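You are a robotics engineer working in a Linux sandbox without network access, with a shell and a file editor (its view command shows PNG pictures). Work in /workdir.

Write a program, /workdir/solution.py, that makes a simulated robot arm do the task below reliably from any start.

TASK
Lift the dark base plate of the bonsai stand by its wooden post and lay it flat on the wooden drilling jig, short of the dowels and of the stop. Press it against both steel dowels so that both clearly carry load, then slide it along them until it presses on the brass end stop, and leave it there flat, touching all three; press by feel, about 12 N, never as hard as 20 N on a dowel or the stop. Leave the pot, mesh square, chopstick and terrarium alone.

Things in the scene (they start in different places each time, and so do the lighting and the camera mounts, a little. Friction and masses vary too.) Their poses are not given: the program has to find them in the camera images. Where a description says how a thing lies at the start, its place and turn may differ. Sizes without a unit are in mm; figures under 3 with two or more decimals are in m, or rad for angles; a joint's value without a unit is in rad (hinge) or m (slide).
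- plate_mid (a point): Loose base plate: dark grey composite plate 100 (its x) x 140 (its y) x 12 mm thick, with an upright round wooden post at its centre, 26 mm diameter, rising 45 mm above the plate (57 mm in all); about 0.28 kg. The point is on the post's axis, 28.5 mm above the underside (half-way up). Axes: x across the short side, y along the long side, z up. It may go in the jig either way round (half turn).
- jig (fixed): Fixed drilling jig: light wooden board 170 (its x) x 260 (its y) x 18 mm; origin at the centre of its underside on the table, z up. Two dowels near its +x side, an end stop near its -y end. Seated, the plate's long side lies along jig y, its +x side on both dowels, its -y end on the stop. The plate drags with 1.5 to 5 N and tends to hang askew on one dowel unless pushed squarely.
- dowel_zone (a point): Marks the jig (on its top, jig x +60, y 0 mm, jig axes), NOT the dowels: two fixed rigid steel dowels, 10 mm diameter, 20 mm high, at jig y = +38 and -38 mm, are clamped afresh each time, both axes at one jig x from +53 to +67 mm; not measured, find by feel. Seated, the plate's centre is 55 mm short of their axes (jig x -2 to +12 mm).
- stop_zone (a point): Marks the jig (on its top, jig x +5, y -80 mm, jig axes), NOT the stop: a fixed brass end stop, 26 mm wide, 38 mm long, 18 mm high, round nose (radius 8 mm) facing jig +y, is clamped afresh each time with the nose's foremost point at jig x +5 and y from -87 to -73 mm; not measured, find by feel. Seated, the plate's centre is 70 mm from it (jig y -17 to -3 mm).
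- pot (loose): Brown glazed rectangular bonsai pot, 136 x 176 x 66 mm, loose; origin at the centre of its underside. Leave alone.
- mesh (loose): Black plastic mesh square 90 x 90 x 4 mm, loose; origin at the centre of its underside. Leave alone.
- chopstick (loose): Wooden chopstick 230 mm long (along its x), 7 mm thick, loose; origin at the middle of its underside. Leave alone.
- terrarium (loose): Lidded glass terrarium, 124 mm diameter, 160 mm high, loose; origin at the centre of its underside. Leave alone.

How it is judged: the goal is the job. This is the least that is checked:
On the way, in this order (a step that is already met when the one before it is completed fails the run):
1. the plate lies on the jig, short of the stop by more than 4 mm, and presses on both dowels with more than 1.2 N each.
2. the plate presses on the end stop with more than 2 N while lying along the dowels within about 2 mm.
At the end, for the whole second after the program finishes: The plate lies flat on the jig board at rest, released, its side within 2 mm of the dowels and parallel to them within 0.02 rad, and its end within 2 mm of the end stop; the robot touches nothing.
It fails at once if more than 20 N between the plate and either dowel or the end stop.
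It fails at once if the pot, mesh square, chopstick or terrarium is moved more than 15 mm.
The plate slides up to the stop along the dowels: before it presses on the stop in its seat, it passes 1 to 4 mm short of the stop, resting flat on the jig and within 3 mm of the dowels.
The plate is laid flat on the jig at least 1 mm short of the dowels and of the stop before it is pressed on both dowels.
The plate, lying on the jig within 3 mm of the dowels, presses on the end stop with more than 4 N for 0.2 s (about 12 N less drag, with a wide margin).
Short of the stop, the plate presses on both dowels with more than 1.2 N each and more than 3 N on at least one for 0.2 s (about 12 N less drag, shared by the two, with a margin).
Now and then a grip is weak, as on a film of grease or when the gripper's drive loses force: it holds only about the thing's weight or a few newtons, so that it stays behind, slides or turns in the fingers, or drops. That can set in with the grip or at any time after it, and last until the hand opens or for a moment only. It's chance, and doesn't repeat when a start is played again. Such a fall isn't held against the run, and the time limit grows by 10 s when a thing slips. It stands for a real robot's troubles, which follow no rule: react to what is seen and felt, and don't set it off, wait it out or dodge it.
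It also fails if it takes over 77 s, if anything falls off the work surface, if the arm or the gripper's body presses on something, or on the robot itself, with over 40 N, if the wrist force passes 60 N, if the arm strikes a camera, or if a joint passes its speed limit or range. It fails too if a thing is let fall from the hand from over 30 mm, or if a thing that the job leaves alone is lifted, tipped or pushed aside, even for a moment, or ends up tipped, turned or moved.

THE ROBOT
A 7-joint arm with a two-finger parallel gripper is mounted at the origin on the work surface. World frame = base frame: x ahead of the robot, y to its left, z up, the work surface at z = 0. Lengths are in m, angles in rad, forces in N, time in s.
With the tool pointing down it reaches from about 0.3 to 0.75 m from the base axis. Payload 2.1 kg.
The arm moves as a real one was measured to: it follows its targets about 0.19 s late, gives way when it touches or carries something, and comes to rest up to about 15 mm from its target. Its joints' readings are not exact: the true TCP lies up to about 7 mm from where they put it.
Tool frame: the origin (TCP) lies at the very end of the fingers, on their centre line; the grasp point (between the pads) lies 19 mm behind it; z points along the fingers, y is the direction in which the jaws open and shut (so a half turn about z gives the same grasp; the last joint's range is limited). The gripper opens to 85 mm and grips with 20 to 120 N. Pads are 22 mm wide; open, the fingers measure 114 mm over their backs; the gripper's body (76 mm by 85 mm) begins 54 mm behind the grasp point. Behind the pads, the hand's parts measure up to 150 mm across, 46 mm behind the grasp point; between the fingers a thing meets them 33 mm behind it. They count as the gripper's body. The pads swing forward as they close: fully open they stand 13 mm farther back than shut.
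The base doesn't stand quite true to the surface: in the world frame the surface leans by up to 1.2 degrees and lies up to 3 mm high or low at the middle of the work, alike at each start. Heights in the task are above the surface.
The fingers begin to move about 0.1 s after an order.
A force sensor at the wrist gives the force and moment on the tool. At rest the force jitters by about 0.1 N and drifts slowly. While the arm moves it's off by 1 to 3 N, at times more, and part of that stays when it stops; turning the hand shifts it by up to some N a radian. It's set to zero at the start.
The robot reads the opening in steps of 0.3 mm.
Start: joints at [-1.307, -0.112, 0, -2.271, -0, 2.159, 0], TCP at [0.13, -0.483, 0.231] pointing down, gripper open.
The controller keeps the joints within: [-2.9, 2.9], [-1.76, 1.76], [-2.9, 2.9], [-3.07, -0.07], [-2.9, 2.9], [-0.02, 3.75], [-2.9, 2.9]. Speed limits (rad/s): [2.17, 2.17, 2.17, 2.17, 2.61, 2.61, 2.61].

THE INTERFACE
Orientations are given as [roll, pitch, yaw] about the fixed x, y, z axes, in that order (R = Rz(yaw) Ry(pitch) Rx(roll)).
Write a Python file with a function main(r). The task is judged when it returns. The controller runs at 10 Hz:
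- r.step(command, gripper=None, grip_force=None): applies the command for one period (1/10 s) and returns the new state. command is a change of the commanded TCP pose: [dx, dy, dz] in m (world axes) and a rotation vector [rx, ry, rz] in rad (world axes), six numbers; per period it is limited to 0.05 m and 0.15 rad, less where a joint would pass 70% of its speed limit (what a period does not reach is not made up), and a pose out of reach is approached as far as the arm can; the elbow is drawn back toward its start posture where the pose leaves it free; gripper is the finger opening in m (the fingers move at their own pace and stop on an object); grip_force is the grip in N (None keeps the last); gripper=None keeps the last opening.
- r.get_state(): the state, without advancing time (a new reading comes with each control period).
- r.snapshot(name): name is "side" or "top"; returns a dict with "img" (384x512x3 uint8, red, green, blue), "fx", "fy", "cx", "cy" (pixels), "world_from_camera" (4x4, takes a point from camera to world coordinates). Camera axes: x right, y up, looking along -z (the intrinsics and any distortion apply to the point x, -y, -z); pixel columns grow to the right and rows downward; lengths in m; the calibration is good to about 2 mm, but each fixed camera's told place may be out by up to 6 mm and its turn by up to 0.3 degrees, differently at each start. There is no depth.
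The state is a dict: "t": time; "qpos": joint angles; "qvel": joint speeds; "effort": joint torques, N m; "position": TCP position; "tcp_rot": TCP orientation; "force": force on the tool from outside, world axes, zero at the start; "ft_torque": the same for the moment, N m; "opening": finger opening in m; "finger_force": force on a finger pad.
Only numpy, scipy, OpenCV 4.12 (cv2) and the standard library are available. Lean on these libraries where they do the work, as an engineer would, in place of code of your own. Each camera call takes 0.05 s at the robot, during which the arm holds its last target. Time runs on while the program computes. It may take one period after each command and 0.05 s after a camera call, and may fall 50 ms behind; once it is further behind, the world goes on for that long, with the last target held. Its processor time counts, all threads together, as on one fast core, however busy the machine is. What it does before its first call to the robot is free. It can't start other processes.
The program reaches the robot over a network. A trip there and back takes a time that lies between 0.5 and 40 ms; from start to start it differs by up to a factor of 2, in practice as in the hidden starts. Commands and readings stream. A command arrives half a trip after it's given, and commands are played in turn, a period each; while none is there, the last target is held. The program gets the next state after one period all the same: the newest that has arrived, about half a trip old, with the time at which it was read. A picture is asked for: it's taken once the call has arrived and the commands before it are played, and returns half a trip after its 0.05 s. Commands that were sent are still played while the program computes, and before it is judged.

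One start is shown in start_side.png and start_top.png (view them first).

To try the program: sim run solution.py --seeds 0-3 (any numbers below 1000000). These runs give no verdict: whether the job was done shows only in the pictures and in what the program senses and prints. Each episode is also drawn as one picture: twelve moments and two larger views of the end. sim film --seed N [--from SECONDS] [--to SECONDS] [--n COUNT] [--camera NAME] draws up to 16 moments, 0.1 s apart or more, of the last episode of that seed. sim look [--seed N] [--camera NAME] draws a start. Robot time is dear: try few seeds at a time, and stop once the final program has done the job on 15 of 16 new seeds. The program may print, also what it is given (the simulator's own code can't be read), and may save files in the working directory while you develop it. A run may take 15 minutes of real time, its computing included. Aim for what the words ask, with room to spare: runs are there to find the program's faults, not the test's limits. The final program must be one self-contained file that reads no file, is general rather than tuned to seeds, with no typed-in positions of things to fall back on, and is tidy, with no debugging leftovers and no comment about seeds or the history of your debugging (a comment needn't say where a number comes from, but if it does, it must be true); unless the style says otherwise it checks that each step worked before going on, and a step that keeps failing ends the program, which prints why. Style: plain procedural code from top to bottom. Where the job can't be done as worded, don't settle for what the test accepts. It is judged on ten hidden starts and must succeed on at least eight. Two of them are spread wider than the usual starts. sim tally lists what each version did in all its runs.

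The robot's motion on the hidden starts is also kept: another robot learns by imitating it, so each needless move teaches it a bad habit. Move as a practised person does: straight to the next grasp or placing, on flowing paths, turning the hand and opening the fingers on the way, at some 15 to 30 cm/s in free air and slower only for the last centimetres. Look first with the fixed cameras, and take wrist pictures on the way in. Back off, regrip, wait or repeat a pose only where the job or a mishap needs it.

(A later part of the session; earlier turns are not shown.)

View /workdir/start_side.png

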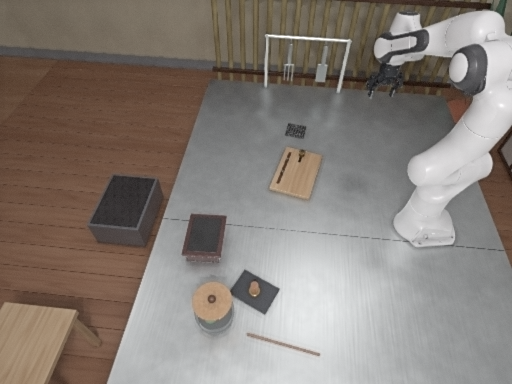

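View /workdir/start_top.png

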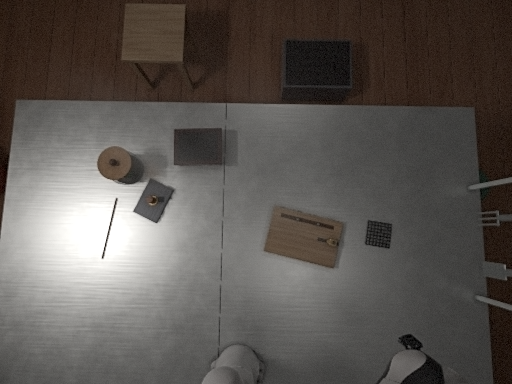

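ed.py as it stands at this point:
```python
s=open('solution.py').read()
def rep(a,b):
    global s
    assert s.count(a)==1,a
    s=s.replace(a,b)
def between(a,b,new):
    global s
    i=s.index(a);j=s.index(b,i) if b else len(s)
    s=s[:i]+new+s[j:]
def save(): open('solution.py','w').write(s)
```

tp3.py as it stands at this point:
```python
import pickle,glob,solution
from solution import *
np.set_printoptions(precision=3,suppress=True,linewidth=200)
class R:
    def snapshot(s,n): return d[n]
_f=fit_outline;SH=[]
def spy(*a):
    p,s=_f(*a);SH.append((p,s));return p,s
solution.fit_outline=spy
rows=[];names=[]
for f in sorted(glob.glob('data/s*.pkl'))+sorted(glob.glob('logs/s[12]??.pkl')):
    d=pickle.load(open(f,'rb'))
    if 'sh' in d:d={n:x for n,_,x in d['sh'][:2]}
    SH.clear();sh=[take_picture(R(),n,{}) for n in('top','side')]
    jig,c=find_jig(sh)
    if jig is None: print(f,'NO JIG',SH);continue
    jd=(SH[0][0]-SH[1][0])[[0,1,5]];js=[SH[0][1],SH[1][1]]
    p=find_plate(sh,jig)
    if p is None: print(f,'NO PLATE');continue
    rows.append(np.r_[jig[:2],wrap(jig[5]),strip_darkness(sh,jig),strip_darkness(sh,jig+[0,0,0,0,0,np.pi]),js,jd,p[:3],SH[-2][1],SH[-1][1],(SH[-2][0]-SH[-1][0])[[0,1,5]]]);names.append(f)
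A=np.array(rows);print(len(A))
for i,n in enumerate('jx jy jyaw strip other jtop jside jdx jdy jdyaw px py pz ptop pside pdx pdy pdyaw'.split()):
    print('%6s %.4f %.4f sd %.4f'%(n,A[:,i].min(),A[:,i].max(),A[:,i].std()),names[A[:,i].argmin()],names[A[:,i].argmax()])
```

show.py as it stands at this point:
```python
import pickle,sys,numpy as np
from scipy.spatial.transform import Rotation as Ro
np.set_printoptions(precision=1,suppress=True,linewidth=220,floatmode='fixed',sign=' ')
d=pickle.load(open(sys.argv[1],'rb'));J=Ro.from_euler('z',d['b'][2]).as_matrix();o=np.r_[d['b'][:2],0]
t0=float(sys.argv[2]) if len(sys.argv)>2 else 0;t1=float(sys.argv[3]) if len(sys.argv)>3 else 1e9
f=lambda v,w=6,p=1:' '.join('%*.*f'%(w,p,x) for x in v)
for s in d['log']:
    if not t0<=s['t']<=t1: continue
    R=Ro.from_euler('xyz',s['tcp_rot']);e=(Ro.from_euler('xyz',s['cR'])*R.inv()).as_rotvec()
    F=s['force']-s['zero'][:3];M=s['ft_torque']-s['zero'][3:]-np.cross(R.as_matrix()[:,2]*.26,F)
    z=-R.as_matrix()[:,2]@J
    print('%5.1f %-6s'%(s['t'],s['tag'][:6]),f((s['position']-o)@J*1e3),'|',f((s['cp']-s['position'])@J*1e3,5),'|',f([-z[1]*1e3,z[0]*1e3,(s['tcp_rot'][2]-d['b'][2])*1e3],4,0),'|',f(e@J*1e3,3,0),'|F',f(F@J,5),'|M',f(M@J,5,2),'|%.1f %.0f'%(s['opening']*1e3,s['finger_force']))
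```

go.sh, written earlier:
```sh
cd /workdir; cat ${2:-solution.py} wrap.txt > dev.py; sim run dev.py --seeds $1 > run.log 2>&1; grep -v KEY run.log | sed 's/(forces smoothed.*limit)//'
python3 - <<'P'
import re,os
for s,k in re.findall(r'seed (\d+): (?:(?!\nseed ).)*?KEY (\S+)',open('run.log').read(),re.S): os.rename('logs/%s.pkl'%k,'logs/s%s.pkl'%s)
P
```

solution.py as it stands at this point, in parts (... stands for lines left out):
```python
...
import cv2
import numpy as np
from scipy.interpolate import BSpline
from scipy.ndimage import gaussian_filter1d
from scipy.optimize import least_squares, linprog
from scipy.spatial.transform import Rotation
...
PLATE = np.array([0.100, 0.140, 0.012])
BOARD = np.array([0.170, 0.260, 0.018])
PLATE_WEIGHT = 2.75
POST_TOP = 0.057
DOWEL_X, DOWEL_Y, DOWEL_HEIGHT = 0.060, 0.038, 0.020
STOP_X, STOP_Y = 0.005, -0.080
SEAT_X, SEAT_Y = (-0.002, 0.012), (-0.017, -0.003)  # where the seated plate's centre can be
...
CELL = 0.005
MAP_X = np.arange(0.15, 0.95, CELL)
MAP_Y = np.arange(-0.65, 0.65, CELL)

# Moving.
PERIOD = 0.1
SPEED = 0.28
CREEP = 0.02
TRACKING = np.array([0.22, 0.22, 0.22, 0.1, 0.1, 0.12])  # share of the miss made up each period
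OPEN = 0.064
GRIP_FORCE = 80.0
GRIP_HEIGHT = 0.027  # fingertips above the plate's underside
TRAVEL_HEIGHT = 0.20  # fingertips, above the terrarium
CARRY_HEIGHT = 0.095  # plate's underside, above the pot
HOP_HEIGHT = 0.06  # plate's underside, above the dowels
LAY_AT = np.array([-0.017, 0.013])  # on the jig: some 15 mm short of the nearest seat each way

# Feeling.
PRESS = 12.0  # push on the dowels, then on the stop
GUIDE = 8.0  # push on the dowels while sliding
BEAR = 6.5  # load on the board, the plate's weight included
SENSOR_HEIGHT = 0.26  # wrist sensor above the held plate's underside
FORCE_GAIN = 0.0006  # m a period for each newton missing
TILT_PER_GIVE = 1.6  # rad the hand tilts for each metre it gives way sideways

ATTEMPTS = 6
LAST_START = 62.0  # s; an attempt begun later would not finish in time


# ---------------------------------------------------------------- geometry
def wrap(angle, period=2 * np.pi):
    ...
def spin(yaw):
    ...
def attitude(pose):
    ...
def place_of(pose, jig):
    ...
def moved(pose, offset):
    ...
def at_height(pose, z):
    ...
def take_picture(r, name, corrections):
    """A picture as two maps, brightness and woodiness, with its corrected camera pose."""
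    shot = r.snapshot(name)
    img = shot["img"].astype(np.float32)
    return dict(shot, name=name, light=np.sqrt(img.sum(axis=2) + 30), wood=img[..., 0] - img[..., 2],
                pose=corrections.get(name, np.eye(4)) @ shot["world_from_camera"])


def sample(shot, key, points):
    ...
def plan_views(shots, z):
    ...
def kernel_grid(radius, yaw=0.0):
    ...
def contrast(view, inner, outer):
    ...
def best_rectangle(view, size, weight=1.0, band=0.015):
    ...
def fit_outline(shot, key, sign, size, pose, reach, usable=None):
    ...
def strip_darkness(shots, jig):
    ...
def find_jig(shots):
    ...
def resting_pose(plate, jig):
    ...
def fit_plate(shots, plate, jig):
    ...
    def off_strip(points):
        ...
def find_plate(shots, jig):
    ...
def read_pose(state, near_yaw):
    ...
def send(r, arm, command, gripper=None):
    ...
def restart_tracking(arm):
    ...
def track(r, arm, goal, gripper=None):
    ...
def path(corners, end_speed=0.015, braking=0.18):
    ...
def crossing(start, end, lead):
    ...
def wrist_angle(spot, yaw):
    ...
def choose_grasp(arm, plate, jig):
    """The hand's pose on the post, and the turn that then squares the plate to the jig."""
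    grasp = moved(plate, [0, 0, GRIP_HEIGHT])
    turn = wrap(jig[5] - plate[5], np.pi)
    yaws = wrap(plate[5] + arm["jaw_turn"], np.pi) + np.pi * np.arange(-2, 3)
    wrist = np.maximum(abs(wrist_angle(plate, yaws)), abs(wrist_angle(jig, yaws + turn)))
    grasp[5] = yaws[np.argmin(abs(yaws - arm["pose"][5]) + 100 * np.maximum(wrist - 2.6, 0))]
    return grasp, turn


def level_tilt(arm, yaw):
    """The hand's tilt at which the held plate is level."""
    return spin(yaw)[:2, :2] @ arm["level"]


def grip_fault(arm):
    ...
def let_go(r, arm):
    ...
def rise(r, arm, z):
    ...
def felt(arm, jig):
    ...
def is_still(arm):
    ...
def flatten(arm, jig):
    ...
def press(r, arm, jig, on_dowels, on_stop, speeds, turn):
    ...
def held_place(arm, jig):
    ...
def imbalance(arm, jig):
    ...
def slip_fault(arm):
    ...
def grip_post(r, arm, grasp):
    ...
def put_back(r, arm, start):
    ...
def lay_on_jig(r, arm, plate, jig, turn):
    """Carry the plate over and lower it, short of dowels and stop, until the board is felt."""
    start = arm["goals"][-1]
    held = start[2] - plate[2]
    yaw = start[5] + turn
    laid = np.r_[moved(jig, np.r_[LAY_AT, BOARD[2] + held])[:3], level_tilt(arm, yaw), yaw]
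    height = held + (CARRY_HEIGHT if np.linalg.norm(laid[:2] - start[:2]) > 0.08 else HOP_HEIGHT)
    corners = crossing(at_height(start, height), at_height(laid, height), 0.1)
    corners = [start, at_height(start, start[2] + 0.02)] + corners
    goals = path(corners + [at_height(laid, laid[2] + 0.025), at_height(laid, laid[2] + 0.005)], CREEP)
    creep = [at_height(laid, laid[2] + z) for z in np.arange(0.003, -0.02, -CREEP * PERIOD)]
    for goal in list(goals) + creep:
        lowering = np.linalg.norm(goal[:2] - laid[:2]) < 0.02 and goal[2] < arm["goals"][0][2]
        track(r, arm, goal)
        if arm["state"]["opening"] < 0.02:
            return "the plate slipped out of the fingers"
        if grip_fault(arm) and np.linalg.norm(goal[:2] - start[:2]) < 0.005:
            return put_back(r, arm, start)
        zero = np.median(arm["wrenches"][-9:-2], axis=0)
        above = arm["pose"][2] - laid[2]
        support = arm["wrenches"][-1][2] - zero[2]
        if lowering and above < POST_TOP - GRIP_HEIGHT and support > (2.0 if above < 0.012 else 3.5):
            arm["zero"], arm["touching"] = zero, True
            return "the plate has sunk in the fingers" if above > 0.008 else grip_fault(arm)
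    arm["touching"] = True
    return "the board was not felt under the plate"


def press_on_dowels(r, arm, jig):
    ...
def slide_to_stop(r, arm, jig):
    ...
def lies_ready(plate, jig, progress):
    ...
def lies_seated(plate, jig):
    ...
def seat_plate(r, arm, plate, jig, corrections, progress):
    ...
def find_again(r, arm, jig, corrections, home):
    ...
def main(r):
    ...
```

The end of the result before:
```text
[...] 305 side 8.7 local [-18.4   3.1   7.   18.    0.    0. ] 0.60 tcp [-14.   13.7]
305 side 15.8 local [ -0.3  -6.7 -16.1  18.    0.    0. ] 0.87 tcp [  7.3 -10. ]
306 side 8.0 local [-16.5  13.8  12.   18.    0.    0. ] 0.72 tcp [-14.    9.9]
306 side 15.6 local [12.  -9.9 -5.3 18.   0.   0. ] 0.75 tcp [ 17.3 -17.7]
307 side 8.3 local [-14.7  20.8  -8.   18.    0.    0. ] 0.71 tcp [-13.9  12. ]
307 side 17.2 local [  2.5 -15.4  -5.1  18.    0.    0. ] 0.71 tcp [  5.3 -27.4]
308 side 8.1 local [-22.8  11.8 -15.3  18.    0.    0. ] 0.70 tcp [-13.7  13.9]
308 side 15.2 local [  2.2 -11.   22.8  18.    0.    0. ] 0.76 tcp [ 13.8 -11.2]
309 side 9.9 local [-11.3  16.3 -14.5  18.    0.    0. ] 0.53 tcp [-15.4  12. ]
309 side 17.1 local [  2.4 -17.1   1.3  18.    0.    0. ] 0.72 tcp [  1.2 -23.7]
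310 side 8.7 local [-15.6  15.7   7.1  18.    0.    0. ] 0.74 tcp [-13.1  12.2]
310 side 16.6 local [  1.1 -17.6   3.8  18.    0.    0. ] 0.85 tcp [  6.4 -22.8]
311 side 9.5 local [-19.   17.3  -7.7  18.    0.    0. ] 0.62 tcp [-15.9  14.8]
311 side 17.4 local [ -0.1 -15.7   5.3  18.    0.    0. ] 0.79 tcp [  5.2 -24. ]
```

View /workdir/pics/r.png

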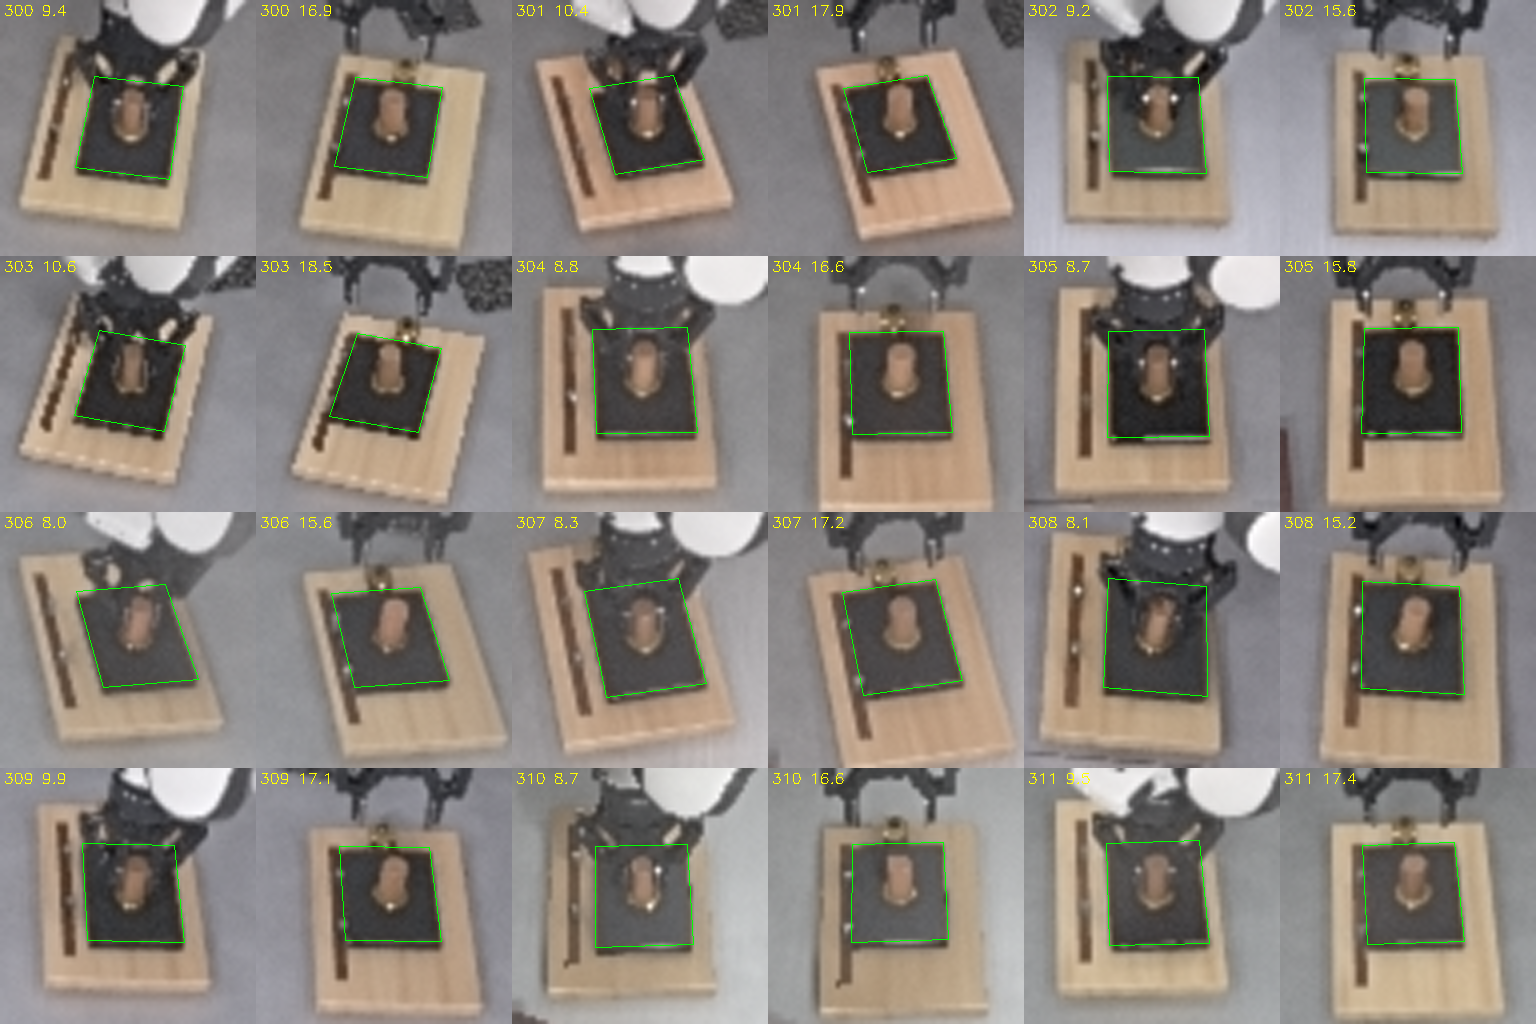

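```bash
cd /workdir; cat > lean.py <<'E'
import pickle,glob,numpy as np
from scipy.spatial.transform import Rotation as Ro
np.set_printoptions(precision=1,suppress=True,linewidth=200)
X=[];Y=[];Z=[];ZX=[]
for f in sorted(glob.glob('logs/s[123]??.pkl')):
    d=pickle.load(open(f,'rb'));L=d['log'];tags=[s['tag'] for s in L]
    runs=[t for i,t in enumerate(tags) if i==0 or tags[i-1]!=t]
    if len(runs)!=6:continue
    def T(s):
        R=Ro.from_euler('xyz',s['tcp_rot']).as_matrix();return np.array([R[1,2],-R[0,2]])*1e3,R[:2,1],R[:2,0]
    g=[s for s in L if s['tag']=='grip_post'][-1];S=[s for s in L if s['tag']=='slide_to_stop']
    mv=[b for a,b in zip(S,S[1:]) if np.linalg.norm(a['position']-b['position'])>.0006][-6:]
    tg,j,k=T(g);ts=np.mean([T(s)[0] for s in mv],0);_,j2,k2=T(mv[-1])
    X+=[j2-j,k2];Y+=[ts@j2-tg@j,ts@k2]
    ZX.append((mv[-1]['position']-g['position'])[:2]);Z.append((mv[-1]['position'][2]-g['position'][2])*1e3-18)
    print(f,'turn %.2f'%np.arctan2(j[0]*j2[1]-j[1]*j2[0],j@j2),'tg.j %.0f'%(tg@j),'err x %.0f'%((ts@j2-tg@j)*np.sign(j2[0])),'ts',ts)
X=np.array(X);Y=np.array(Y)
for sl in(slice(0,None,2),slice(1,None,2),slice(None)):
    n=np.linalg.lstsq(X[sl],Y[sl],rcond=None)[0];print(n,np.sqrt(np.mean(Y[sl]**2)),np.std(Y[sl]-X[sl]@n))
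ZX=np.array(ZX);A=np.c_[ZX[:,1],-ZX[:,0],np.ones(len(ZX))];n=np.linalg.lstsq(A,Z,rcond=None)[0];print('from heights',n,np.std(Z-A@n))
E
python3 lean.py; cat > hl.py <<'E'
import pickle,glob,solution
from solution import *
np.set_printoptions(precision=1,suppress=True,linewidth=200)
class R:
    def snapshot(s,n): return cur
for k in (None,(3,3),(2,3),(1,3)):
  out=[]
  for f in sorted(glob.glob('logs/s[123]??.pkl')):
    d=pickle.load(open(f,'rb'));sh=[]
    if len(d['sh'])!=4:continue
    for n,st,cur in d['sh'][:2]: sh.append(take_picture(R(),n,{}))
    jig,c=find_jig(sh);o=[]
    S=[s for s in d['log'] if s['tag']=='let_go'][-1]
    for (n,st,cur),pos in zip(d['sh'][2:],(d['sh'][2][1]['position'],S['position'])):
        s=take_picture(R(),n,c)
        if k: s['light']=cv2.morphologyEx(s['light'],cv2.MORPH_OPEN,np.ones(k[::-1],np.uint8)) if k!=(2,3) else np.minimum(s['light'],cv2.medianBlur(s['light'],3))
        p0=np.r_[pos[:2],.018,0,0,jig[5]];p=fit_plate([s],p0,jig);o.append((place_of(p,jig)-place_of(p0,jig))*1e3)
    out.append(np.r_[o[0]-o[1],o[1][2]])
  out=np.array(out);print(k,out.mean(0),out.std(0),out.min(0),out.max(0))
E
python3 hl.py
```

```text
logs/s100.pkl turn 1.39 tg.j 5 err x -33 ts [-28.5   4.1]
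logs/s101.pkl turn 0.57 tg.j 6 err x -19 ts [-25.1   2.4]
logs/s102.pkl turn -1.41 tg.j 6 err x 17 ts [11.3 -0.4]
logs/s104.pkl turn -0.31 tg.j 6 err x -2 ts [-7.   8.2]
logs/s105.pkl turn -1.51 tg.j -1 err x 13 ts [14.1 -5.3]
logs/s106.pkl turn 0.52 tg.j 9 err x -22 ts [-31.   2.]
logs/s107.pkl turn -1.15 tg.j -5 err x 6 ts [11.6 -0.2]
logs/s108.pkl turn -0.31 tg.j 8 err x -0 ts [-7.   5.8]
logs/s109.pkl turn -0.45 tg.j 6 err x -6 ts [-12.5  -5.1]
logs/s111.pkl turn 0.89 tg.j -4 err x -25 ts [-29.3   1.6]
logs/s112.pkl turn 0.64 tg.j -5 err x -20 ts [-23.9   7.2]
logs/s113.pkl turn 0.72 tg.j -5 err x -22 ts [-26.9  -0.7]
logs/s114.pkl turn -0.75 tg.j 4 err x 10 ts [ 6.5 -2.3]
logs/s115.pkl turn -1.17 tg.j -3 err x -2 ts [  3.8 -12.1]
logs/s200.pkl turn -0.58 tg.j 6 err x 1 ts [-3.1  7.1]
logs/s201.pkl turn 0.76 tg.j 6 err x -24 ts [-29.7   6.6]
logs/s202.pkl turn -0.03 tg.j 11 err x -4 ts [-15.5   3.8]
logs/s203.pkl turn -0.63 tg.j 6 err x 4 ts [-0.5  4.8]
logs/s204.pkl turn -0.74 tg.j 11 err x 9 ts [-1.   5.4]
logs/s205.pkl turn -0.38 tg.j 11 err x 1 ts [-8.6  6.3]
logs/s206.pkl turn -1.28 tg.j 1 err x 11 ts [ 9.5 -4.4]
logs/s207.pkl turn -0.83 tg.j 7 err x 10 ts [3.2 3.6]
logs/s300.pkl turn -0.88 tg.j 5 err x 9 ts [4.2 2.6]
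logs/s301.pkl turn 1.17 tg.j -4 err x -24 ts [-26.9  -5.9]
logs/s302.pkl turn 0.76 tg.j -5 err x -20 ts [-25.4   0.1]
logs/s303.pkl turn 0.77 tg.j -5 err x -28 ts [-32.3   4.7]
logs/s304.pkl turn 0.20 tg.j 6 err x -12 ts [-18.2   1.4]
logs/s305.pkl turn -0.04 tg.j 11 err x -8 ts [-19.7   6. ]
logs/s306.pkl turn 1.19 tg.j -5 err x -24 ts [-29.1  -2.7]
logs/s307.pkl turn -1.12 tg.j -4 err x 11 ts [14.7  3. ]
logs/s308.pkl turn -0.71 tg.j 12 err x 11 ts [-1.3  3.4]
logs/s309.pkl turn -0.71 tg.j 4 err x 12 ts [ 7.2 -0.8]
logs/s310.pkl turn -0.89 tg.j 7 err x 11 ts [4.  3.4]
logs/s311.pkl turn 1.28 tg.j -3 err x -29 ts [-32.4  -4.6]
[-15.5 -21.2] 16.26253129555858 5.554461298166086
[5.  1.3] 4.437419859588104 4.156649792992558
[-8.4 -5.9] 11.919744526400073 9.499394872956785
from heights [  5.2 -16.4   0.4] 1.111305547711444
None [-1.4 -2.4 -0.8  2.3] [ 0.7  2.5 11.7  8.5] [ -2.8 -12.9 -35.2 -16.7] [-0.2  0.8 23.7 20. ]
(3, 3) [-1.4 -2.2 -0.8  2.3] [ 0.8  2.  13.4  8.9] [ -2.9  -6.  -33.9 -19.1] [ 0.2  1.3 18.9 20.2]
(2, 3) [-1.4 -2.  -1.2  2.2] [ 0.7  1.8 12.3  8.6] [ -2.7  -6.  -34.1 -18.2] [-0.1  1.8 19.6 21.5]
(1, 3) [-1.4 -2.2 -0.4  1.9] [ 0.8  1.8 11.3  8.4] [ -2.9  -5.8 -36.2 -18. ] [ 0.2  0.5 16.9 21.2]
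```

```bash
cd /workdir; python3 - <<'E'
import numpy as np,pickle,glob
d=pickle.load(open('data/s0.pkl','rb'))['state'];q=d['qpos']
T=np.eye(4)
for a,dd,al,t in zip([0,0,0,.0825,-.0825,0,.088],[.333,0,.316,0,.384,0,0],np.array([0,-1,1,1,-1,1,1])*np.pi/2,q):
    c,s,ca,sa=np.cos(t),np.sin(t),np.cos(al),np.sin(al)
    T=T@np.array([[c,-s,0,a],[s*ca,c*ca,-sa,-dd*sa],[s*sa,c*sa,ca,dd*ca],[0,0,0,1]])
print('last joint frame above TCP',T[:3,3]-d['position'])
for f in glob.glob('logs/ex1*'):
    d=pickle.load(open(f,'rb'));from scipy.spatial.transform import Rotation as R
    J=R.from_euler('z',d['b'][2]).as_matrix();L=d['log']
    z=[s for s in L if s['tag']=='touch'][3];e=[s for s in L if s['tag']=='open'][0]
    F=(e['force']-z['force'])@J;M=(e['ft_torque']-z['ft_torque'])@J
    print('plate on its corner: lever from x %.3f, from y %.3f'%((M[1]+.05*F[2])/-F[0],(M[0]+.07*F[2])/F[1]))
E
python3 - <<'E'
from ed import *
rep("SENSOR_HEIGHT = 0.26 ","SENSOR_HEIGHT = 0.305 ")
rep("TRACKING =","LEAN = np.array([0.003, -0.015])  # the work surface's tilt about x and y, the same at each start\nTRACKING =")
rep('''    grasp = moved(plate, [0, 0, GRIP_HEIGHT])
''','''    grasp = moved(plate + np.r_[0, 0, 0, LEAN, 0], [0, 0, GRIP_HEIGHT])
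''')
rep('return spin(yaw)[:2, :2] @ arm["level"]','return LEAN + spin(yaw)[:2, :2] @ arm["level"]')
rep('''    height = held +''','''    laid[2] += np.cross(np.r_[LEAN, 0], laid[:3] - start[:3])[2]
    height = held +''')
rep('''    return dict(shot, name=name, light=np.sqrt(img.sum(axis=2) + 30), wood=img[..., 0] - img[..., 2],
''','''    light = np.sqrt(img.sum(axis=2) + 30)
    light = np.minimum(light, cv2.medianBlur(light, 3))  # without the glints on bevels
    return dict(shot, name=name, light=light, wood=img[..., 0] - img[..., 2],
''')
rep("TILT_PER_GIVE = 1.6","TILT_PER_GIVE = 1.9")
save()
E
sed -i 's/\*\.26,F/*.305,F/' show.py summ.py; python3 tp3.py; bash go.sh 302-303 | grep -v drawn; python3 show.py logs/s303.pkl 9.8 17.4
```

```text
last joint frame above TCP [-1.45855521e-04  5.53486962e-04  2.80399416e-01]
plate on its corner: lever from x 0.303, from y 0.292
plate on its corner: lever from x 0.295, from y 0.293
126
    jx 0.3777 0.6498 sd 0.0641 data/s11.pkl data/s9.pkl
    jy -0.2974 -0.0037 sd 0.0681 data/s1045.pkl data/s1033.pkl
  jyaw -0.2961 0.2944 sd 0.1702 data/s0.pkl data/s1014.pkl
 strip 0.2435 0.5144 sd 0.0509 data/s1077.pkl data/s1015.pkl
 other -0.0085 0.0403 sd 0.0107 data/s1044.pkl data/s1014.pkl
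  jtop 0.6869 0.9343 sd 0.0521 data/s1016.pkl data/s5.pkl
 jside 0.5051 0.9040 sd 0.0596 logs/s115.pkl logs/s111.pkl
   jdx -0.0131 0.0127 sd 0.0056 data/s1047.pkl data/s1074.pkl
   jdy -0.0164 0.0161 sd 0.0067 logs/s109.pkl data/s1067.pkl
 jdyaw -0.0180 0.0092 sd 0.0051 data/s1077.pkl logs/s206.pkl
    px 0.3715 0.6599 sd 0.0754 data/s1033.pkl data/s1049.pkl
    py 0.0642 0.3567 sd 0.0728 data/s1026.pkl logs/s203.pkl
    pz 0.0000 0.0000 sd 0.0000 data/s0.pkl data/s0.pkl
  ptop 0.6154 1.0000 sd 0.0840 data/s1065.pkl data/s1054.pkl
 pside 0.5192 1.0000 sd 0.1074 data/s1030.pkl data/s1025.pkl
   pdx -0.0045 0.0047 sd 0.0015 data/s1077.pkl data/s0.pkl
   pdy -0.0062 0.0041 sd 0.0021 data/s1069.pkl logs/s113.pkl
 pdyaw -0.0346 0.0283 sd 0.0087 logs/s103.pkl data/s1022.pkl
seed 302: ran (17.05 s, 0.2 s of it while the program computed)
  peaks : {'wrist_N': 18.19, 'joint_speed': 0.42}
  printed:
    Done: the plate lies against both dowels and the stop.
seed 303: ran (19.56 s, 0.2 s of it while the program computed)
  peaks : {'wrist_N': 16.94, 'joint_speed': 0.39}
  printed:
    Done: the plate lies against both dowels and the stop.
2 run
  9.8 lay_on  -15.2   15.4   46.7 |   9.3  -4.8  -2.9 |    5   -3 1586 |  10 -26   0 |F  -1.1  -0.1  -1.5 |M -0.01 -0.39  0.01 |24.2 79
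  9.9 lay_on  -14.7   15.0   42.1 |   8.4  -4.9   0.6 |    5   -4 1585 |   9 -26  -0 |F  -1.7  -0.6  -1.0 |M  0.14 -0.59 -0.00 |24.2 79
 10.0 lay_on  -14.4   14.2   39.9 |   7.7  -4.5   1.8 |    6   -5 1583 |   8 -26  -0 |F  -1.6  -0.1  -0.1 |M -0.02 -0.56 -0.00 |24.2 79
 10.1 lay_on  -14.1   13.3   39.4 |   6.8  -3.9   1.2 |    6   -7 1582 |   7 -25   1 |F  -1.8  -0.1   0.6 |M -0.05 -0.59 -0.01 |24.2 79
 10.2 lay_on  -13.8   12.7   39.4 |   5.9  -3.4  -0.3 |    7  -10 1580 |   6 -23   1 |F  -1.8  -0.0   0.0 |M -0.06 -0.57 -0.01 |24.2 79
 10.3 lay_on  -13.5   12.3   39.3 |   4.8  -3.0  -2.1 |    7  -12 1579 |   5 -22   2 |F  -1.8   0.1   1.2 |M -0.12 -0.46 -0.02 |24.2 79
 10.4 lay_on  -13.1   12.1   39.2 |   3.7  -2.6  -4.4 |    8  -14 1578 |   3 -20   2 |F  -2.1   0.1   2.2 |M -0.18 -0.43 -0.03 |24.2 79
 10.6 press_  -12.6   11.9   39.1 |   6.1  -2.3  -5.3 |    9  -16 1577 |  -6 -15   2 |F  -0.5   0.5   4.5 |M -0.27  0.30 -0.06 |24.2 79
 10.7 press_  -12.2   11.8   39.1 |   7.8  -2.3  -6.3 |    9  -17 1577 | -12 -11   0 |F  -0.8   0.2   4.7 |M -0.34  0.29 -0.05 |24.2 79
 10.8 press_  -11.8   11.9   39.0 |  10.4  -2.4  -7.2 |    8  -19 1578 | -17  -8  -2 |F  -1.0  -0.2   5.5 |M -0.25  0.33 -0.07 |24.2 79
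 10.9 press_  -11.2   11.9   38.9 |  11.7  -2.4  -7.6 |    5  -18 1580 | -20  -6  -5 |F  -0.8  -0.5   5.2 |M -0.12  0.35 -0.05 |24.2 79
 11.0 press_   -9.5   11.8   38.5 |  12.1  -2.3  -8.1 |    1  -17 1580 | -18  -5  -7 |F  -1.0  -0.2   5.9 |M -0.24  0.32 -0.06 |24.2 79
 11.1 press_   -7.2   11.6   38.2 |  11.8  -2.1  -8.1 |   -3  -17 1578 | -14  -3  -7 |F  -1.1   0.1   6.0 |M -0.35  0.36 -0.08 |24.2 79
 11.2 press_   -4.7   11.3   38.0 |  11.2  -1.8  -8.2 |   -7  -18 1577 | -10   2  -7 |F  -1.1   0.3   6.0 |M -0.41  0.37 -0.08 |24.2 79
 11.3 press_   -1.8   10.9   37.9 |  10.3  -1.4  -8.4 |   -9  -20 1575 |  -5   9  -7 |F  -1.3  -0.3   6.3 |M -0.20  0.36 -0.07 |24.2 79
 11.4 press_    1.4   10.5   38.0 |   9.1  -0.9  -8.6 |  -12  -22 1574 |  -1  17  -7 |F  -1.2  -0.2   7.2 |M -0.15  0.43 -0.03 |24.2 79
 11.5 press_    4.8   10.1   38.2 |   7.8  -0.6  -8.4 |  -14  -24 1574 |   3  27  -8 |F  -0.9  -0.4   7.5 |M -0.06  0.50 -0.02 |24.2 79
 11.6 press_    7.1   10.2   38.1 |   7.4  -0.7  -7.6 |  -13  -21 1574 |   5  32  -8 |F  -1.2  -0.8   6.5 |M -0.01  0.37 -0.02 |24.2 79
 11.7 press_    9.0   10.3   37.8 |   7.5  -0.8  -7.3 |  -12  -14 1573 |   5  30  -8 |F  -1.4  -0.4   6.4 |M -0.18  0.22 -0.06 |24.2 79
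 11.8 press_   10.5   10.2   37.9 |   8.0  -0.7  -7.5 |  -10   -7 1572 |   2  23  -8 |F  -4.3  -0.4   7.1 |M -0.28 -0.32 -0.00 |24.2 79
 11.9 press_   10.6   10.1   38.3 |   9.9  -0.6  -7.5 |   -9    0 1572 |  -0  11  -8 |F  -5.2   0.4   8.1 |M -0.33 -0.38  0.02 |24.2 79
 12.0 press_   10.7   10.1   38.5 |  12.8  -0.6  -7.7 |  -10    3 1572 |  -3  -3  -8 |F  -6.4   0.4   8.2 |M -0.31 -0.44  0.03 |24.2 79
 12.1 press_   10.8   10.1   38.5 |  15.8  -0.6  -7.7 |  -10    4 1572 |  -3 -14  -6 |F  -7.3   0.1   8.7 |M -0.29 -0.55  0.04 |24.2 80
 12.2 press_   10.8   10.1   38.5 |  18.5  -0.6  -7.7 |  -11    4 1572 |  -4 -24  -4 |F  -7.7  -0.3   8.8 |M -0.22 -0.50  0.01 |24.2 79
 12.3 press_   10.9   10.1   38.5 |  21.1  -0.6  -7.8 |  -11    4 1572 |  -4 -31  -2 |F  -8.6  -0.6   9.1 |M -0.16 -0.55  0.00 |24.2 80
 12.4 press_   10.9   10.2   38.5 |  23.1  -0.6  -7.8 |  -10    3 1573 |  -6 -38   0 |F  -9.5  -0.2   9.9 |M -0.29 -0.52  0.01 |24.2 80
 12.5 press_   11.0   10.2   38.5 |  24.5  -0.6  -7.7 |   -9    3 1573 |  -7 -43   3 |F -10.8  -0.0  10.9 |M -0.29 -0.60 -0.00 |24.2 80
 12.6 press_   11.0   10.2   38.5 |  25.2  -0.7  -7.7 |   -9    3 1573 |  -9 -47   5 |F -11.9   0.3  11.8 |M -0.35 -0.68 -0.00 |24.2 80
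 12.7 press_   11.0   10.2   38.5 |  25.2  -0.7  -7.7 |   -8    3 1573 | -10 -50   7 |F -12.5   0.4  12.6 |M -0.34 -0.72 -0.03 |24.2 80
 12.8 press_   11.0   10.2   38.4 |  24.9  -0.7  -7.7 |   -8    3 1574 | -11 -51   8 |F -13.1   0.7  13.4 |M -0.40 -0.81 -0.06 |24.2 80
 12.9 slide_   11.0   10.2   38.4 |  23.9  -3.0  -7.4 |   -8    3 1575 | -13 -52   7 |F -13.3   1.0  13.5 |M -0.44 -0.79 -0.09 |24.2 80
 13.0 slide_   11.0   10.1   38.4 |  22.9  -5.4  -7.1 |   -8    2 1575 | -16 -52   7 |F -13.3   2.0  13.7 |M -0.48 -0.84 -0.10 |24.2 80
 13.1 slide_   11.0   10.0   38.4 |  21.9  -7.6  -6.7 |   -8    2 1576 | -20 -51   6 |F -12.8   2.9  13.4 |M -0.53 -0.76 -0.12 |24.2 80
 13.2 slide_   11.0    9.9   38.5 |  21.0  -9.9  -6.5 |   -8    2 1576 | -23 -50   6 |F -12.4   3.8  13.1 |M -0.58 -0.75 -0.13 |24.2 80
 13.3 slide_   10.9    9.8   38.5 |  20.0 -12.0  -6.4 |   -8    2 1577 | -26 -49   5 |F -12.1   4.3  13.0 |M -0.54 -0.74 -0.16 |24.2 80
 13.4 slide_   10.9    9.2   38.5 |  19.0 -13.7  -6.5 |  -10    2 1579 | -28 -47   4 |F -10.5   3.7  10.5 |M -0.41 -0.56 -0.19 |24.2 80
 13.5 slide_   10.9    7.6   38.6 |  18.0 -14.1  -5.5 |  -12    1 1579 | -29 -45   1 |F  -8.5   3.2   7.9 |M -0.35 -0.32 -0.19 |24.2 79
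 13.6 slide_   10.9    5.4   38.4 |  17.8 -13.1  -4.5 |  -15   -1 1579 | -26 -43  -1 |F  -8.0   3.0   7.4 |M -0.26 -0.37 -0.15 |24.2 79
 13.7 slide_   10.8    3.4   38.3 |  17.8 -11.8  -3.9 |  -17   -3 1578 | -23 -42  -2 |F  -7.4   2.5   6.4 |M -0.10 -0.32 -0.12 |24.2 79
 13.8 slide_   10.8    1.9   38.3 |  18.2 -11.2  -3.9 |  -18   -4 1576 | -19 -41  -2 |F  -6.9   2.5   6.2 |M -0.10 -0.31 -0.06 |24.2 79
 13.9 slide_   10.8    0.8   38.2 |  18.9 -11.4  -4.0 |  -19   -5 1574 | -18 -40  -1 |F  -6.6   1.9   5.9 |M  0.09 -0.28  0.00 |24.2 79
 14.0 slide_   10.7   -0.1   38.1 |  19.7 -12.0  -4.2 |  -19   -6 1573 | -17 -41   0 |F  -6.7   2.1   6.2 |M  0.03 -0.32  0.05 |24.2 79
 14.1 slide_   10.7   -0.9   38.1 |  20.5 -13.0  -4.4 |  -19   -7 1571 | -17 -42   2 |F  -7.1   2.5   6.3 |M -0.06 -0.38  0.11 |24.2 79
 14.2 slide_   10.7   -1.8   38.1 |  21.1 -13.9  -4.5 |  -19   -8 1570 | -19 -43   4 |F  -7.3   2.8   6.7 |M -0.12 -0.32  0.17 |24.2 79
 14.3 slide_   10.7   -3.0   38.0 |  21.5 -14.4  -4.3 |  -19   -9 1568 | -20 -45   7 |F  -7.5   2.4   6.7 |M  0.05 -0.32  0.22 |24.2 79
 14.4 slide_   10.7   -4.5   38.0 |  21.8 -14.4  -4.1 |  -20   -9 1567 | -20 -47   9 |F  -7.7   2.9   6.7 |M -0.08 -0.33  0.25 |24.2 79
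 14.5 slide_   10.7   -5.9   37.9 |  22.0 -14.3  -4.0 |  -20  -11 1567 | -19 -49  11 |F  -7.6   3.0   6.7 |M -0.06 -0.25  0.25 |24.2 79
 14.6 slide_   10.7   -7.2   37.9 |  22.2 -14.3  -3.8 |  -21  -12 1568 | -19 -49  13 |F  -7.7   2.9   7.0 |M -0.05 -0.22  0.22 |24.2 79
 14.7 slide_   10.7   -8.6   37.9 |  22.4 -14.4  -3.4 |  -21  -14 1568 | -19 -49  13 |F  -7.1   2.4   6.9 |M  0.09  0.04  0.19 |24.2 79
 14.8 slide_   10.7   -9.9   37.9 |  22.9 -14.5  -3.2 |  -20  -14 1569 | -19 -49  14 |F  -7.1   2.6   6.5 |M -0.00  0.09  0.16 |24.2 79
 14.9 slide_   10.8  -11.3   37.9 |  23.4 -14.5  -3.2 |  -20  -15 1570 | -19 -49  13 |F  -7.3   2.8   6.7 |M -0.05  0.18  0.15 |24.2 79
 15.0 slide_   10.8  -12.8   37.9 |  23.8 -14.3  -3.1 |  -20  -16 1570 | -19 -48  13 |F  -7.5   2.6   6.9 |M  0.03  0.29  0.14 |24.2 79
 15.1 slide_   10.8  -14.2   37.9 |  24.1 -14.2  -2.9 |  -21  -16 1570 | -19 -46  13 |F  -8.2   2.9   7.3 |M  0.00  0.21  0.14 |24.2 79
 15.2 slide_   10.8  -15.5   37.9 |  23.9 -14.3  -2.4 |  -21  -16 1570 | -18 -44  13 |F  -8.8   3.0   7.9 |M  0.04  0.21  0.14 |24.2 79
 15.3 slide_   10.8  -16.7   37.9 |  23.5 -14.5  -1.6 |  -22  -17 1570 | -17 -41  12 |F  -8.6   2.8   7.2 |M  0.12  0.31  0.15 |24.2 79
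 15.4 slide_   10.8  -18.1   37.9 |  23.1 -14.6  -1.2 |  -22  -17 1570 | -16 -38  12 |F  -8.3   2.8   7.0 |M  0.12  0.38  0.16 |24.2 79
 15.5 slide_   10.9  -19.0   37.9 |  22.9 -15.0  -0.9 |  -22  -17 1570 | -15 -34  11 |F  -9.6   4.4   8.0 |M -0.03  0.33  0.14 |24.2 80
 15.6 slide_   10.9  -19.0   38.0 |  21.9 -16.7   0.0 |  -22  -17 1570 | -15 -30   9 |F  -9.2   4.8   7.4 |M -0.05  0.25  0.15 |24.2 80
 15.7 slide_   10.8  -19.1   38.0 |  21.3 -19.0   0.0 |  -21  -16 1570 | -19 -28  10 |F  -8.8   5.4   6.2 |M -0.12  0.14  0.15 |24.2 79
 15.8 slide_   10.8  -19.1   37.9 |  20.8 -21.4  -0.1 |  -20  -15 1570 | -23 -27  10 |F  -9.2   6.3   6.9 |M -0.17 -0.07  0.16 |24.2 79
 15.9 slide_   10.7  -19.2   37.9 |  20.1 -23.7  -0.1 |  -20  -13 1570 | -27 -28   9 |F  -9.5   7.4   6.9 |M -0.26 -0.24  0.12 |24.2 79
 16.0 slide_   10.7  -19.3   38.0 |  19.2 -25.9  -0.1 |  -21  -13 1571 | -31 -28   8 |F  -9.4   8.4   7.1 |M -0.29 -0.28  0.08 |24.2 79
 16.1 slide_   10.7  -19.3   38.0 |  18.4 -28.0  -0.1 |  -21  -12 1572 | -35 -27   7 |F  -8.8   9.4   7.0 |M -0.33 -0.24  0.04 |24.2 79
 16.2 slide_   10.7  -19.4   38.0 |  17.9 -29.5  -0.2 |  -22  -12 1573 | -37 -27   6 |F  -8.5  10.0   7.1 |M -0.30 -0.25 -0.01 |24.2 79
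 16.3 slide_   10.6  -19.4   38.0 |  17.6 -30.6  -0.2 |  -22  -12 1574 | -40 -27   5 |F  -8.4  10.7   7.0 |M -0.33 -0.28 -0.05 |24.2 79
 16.4 slide_   10.6  -19.5   38.0 |  17.4 -31.3  -0.2 |  -23  -12 1575 | -41 -26   5 |F  -8.2  11.1   7.1 |M -0.29 -0.29 -0.08 |24.2 79
 16.5 slide_   10.6  -19.5   38.0 |  17.3 -31.9  -0.2 |  -23  -12 1576 | -42 -26   4 |F  -8.4  11.3   7.1 |M -0.26 -0.36 -0.11 |24.2 79
 16.6 slide_   10.6  -19.5   38.0 |  17.1 -32.3  -0.2 |  -24  -11 1576 | -43 -26   3 |F  -8.3  11.8   7.2 |M -0.34 -0.37 -0.14 |24.2 79
 16.7 let_go   10.6  -19.5   38.0 |  12.8 -24.2  -0.1 |  -24  -11 1577 | -32 -20   2 |F  -8.1  11.6   7.1 |M -0.29 -0.33 -0.16 |24.2 80
 16.8 let_go   10.6  -19.4   38.0 |   7.7 -14.7  -0.1 |  -24  -11 1577 | -19 -12   1 |F  -7.7   9.0   6.4 |M -0.15 -0.33 -0.16 |24.2 80
 16.9 let_go   10.5  -19.2   37.9 |   3.5  -6.8   0.0 |  -23  -11 1577 |  -9  -6  -0 |F  -6.2   5.9   5.6 |M -0.05 -0.26 -0.17 |24.2 79
 17.0 let_go   10.5  -19.0   37.8 |   1.0  -2.1   0.2 |  -23  -10 1577 |  -2  -2  -1 |F  -5.7   3.4   7.5 |M  0.11 -0.26 -0.17 |24.2 80
 17.1 let_go   10.4  -18.9   37.7 |   1.1  -2.2   0.2 |  -23  -10 1577 |  -3  -2  -1 |F  -5.2   1.9   7.5 |M  0.17 -0.31 -0.16 |24.2 80
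 17.2 let_go   10.4  -18.5   37.5 |   1.0  -2.6   0.5 |  -22  -10 1578 |  -3  -3  -2 |F   0.5   0.0   3.5 |M  0.10  0.17 -0.01 |35.3 0
 17.3 let_go   10.6  -18.1   37.5 |   0.8  -3.1   0.4 |  -22  -10 1578 |  -3  -2  -2 |F   0.2  -0.3   3.5 |M  0.18  0.07  0.01 |50.0 0
 17.4 rise     10.7  -17.9   37.5 |   0.7  -3.2   3.2 |  -22  -10 1579 |  -4  -2  -2 |F   0.2  -0.3   3.2 |M  0.18  0.07  0.01 |63.4 0
```

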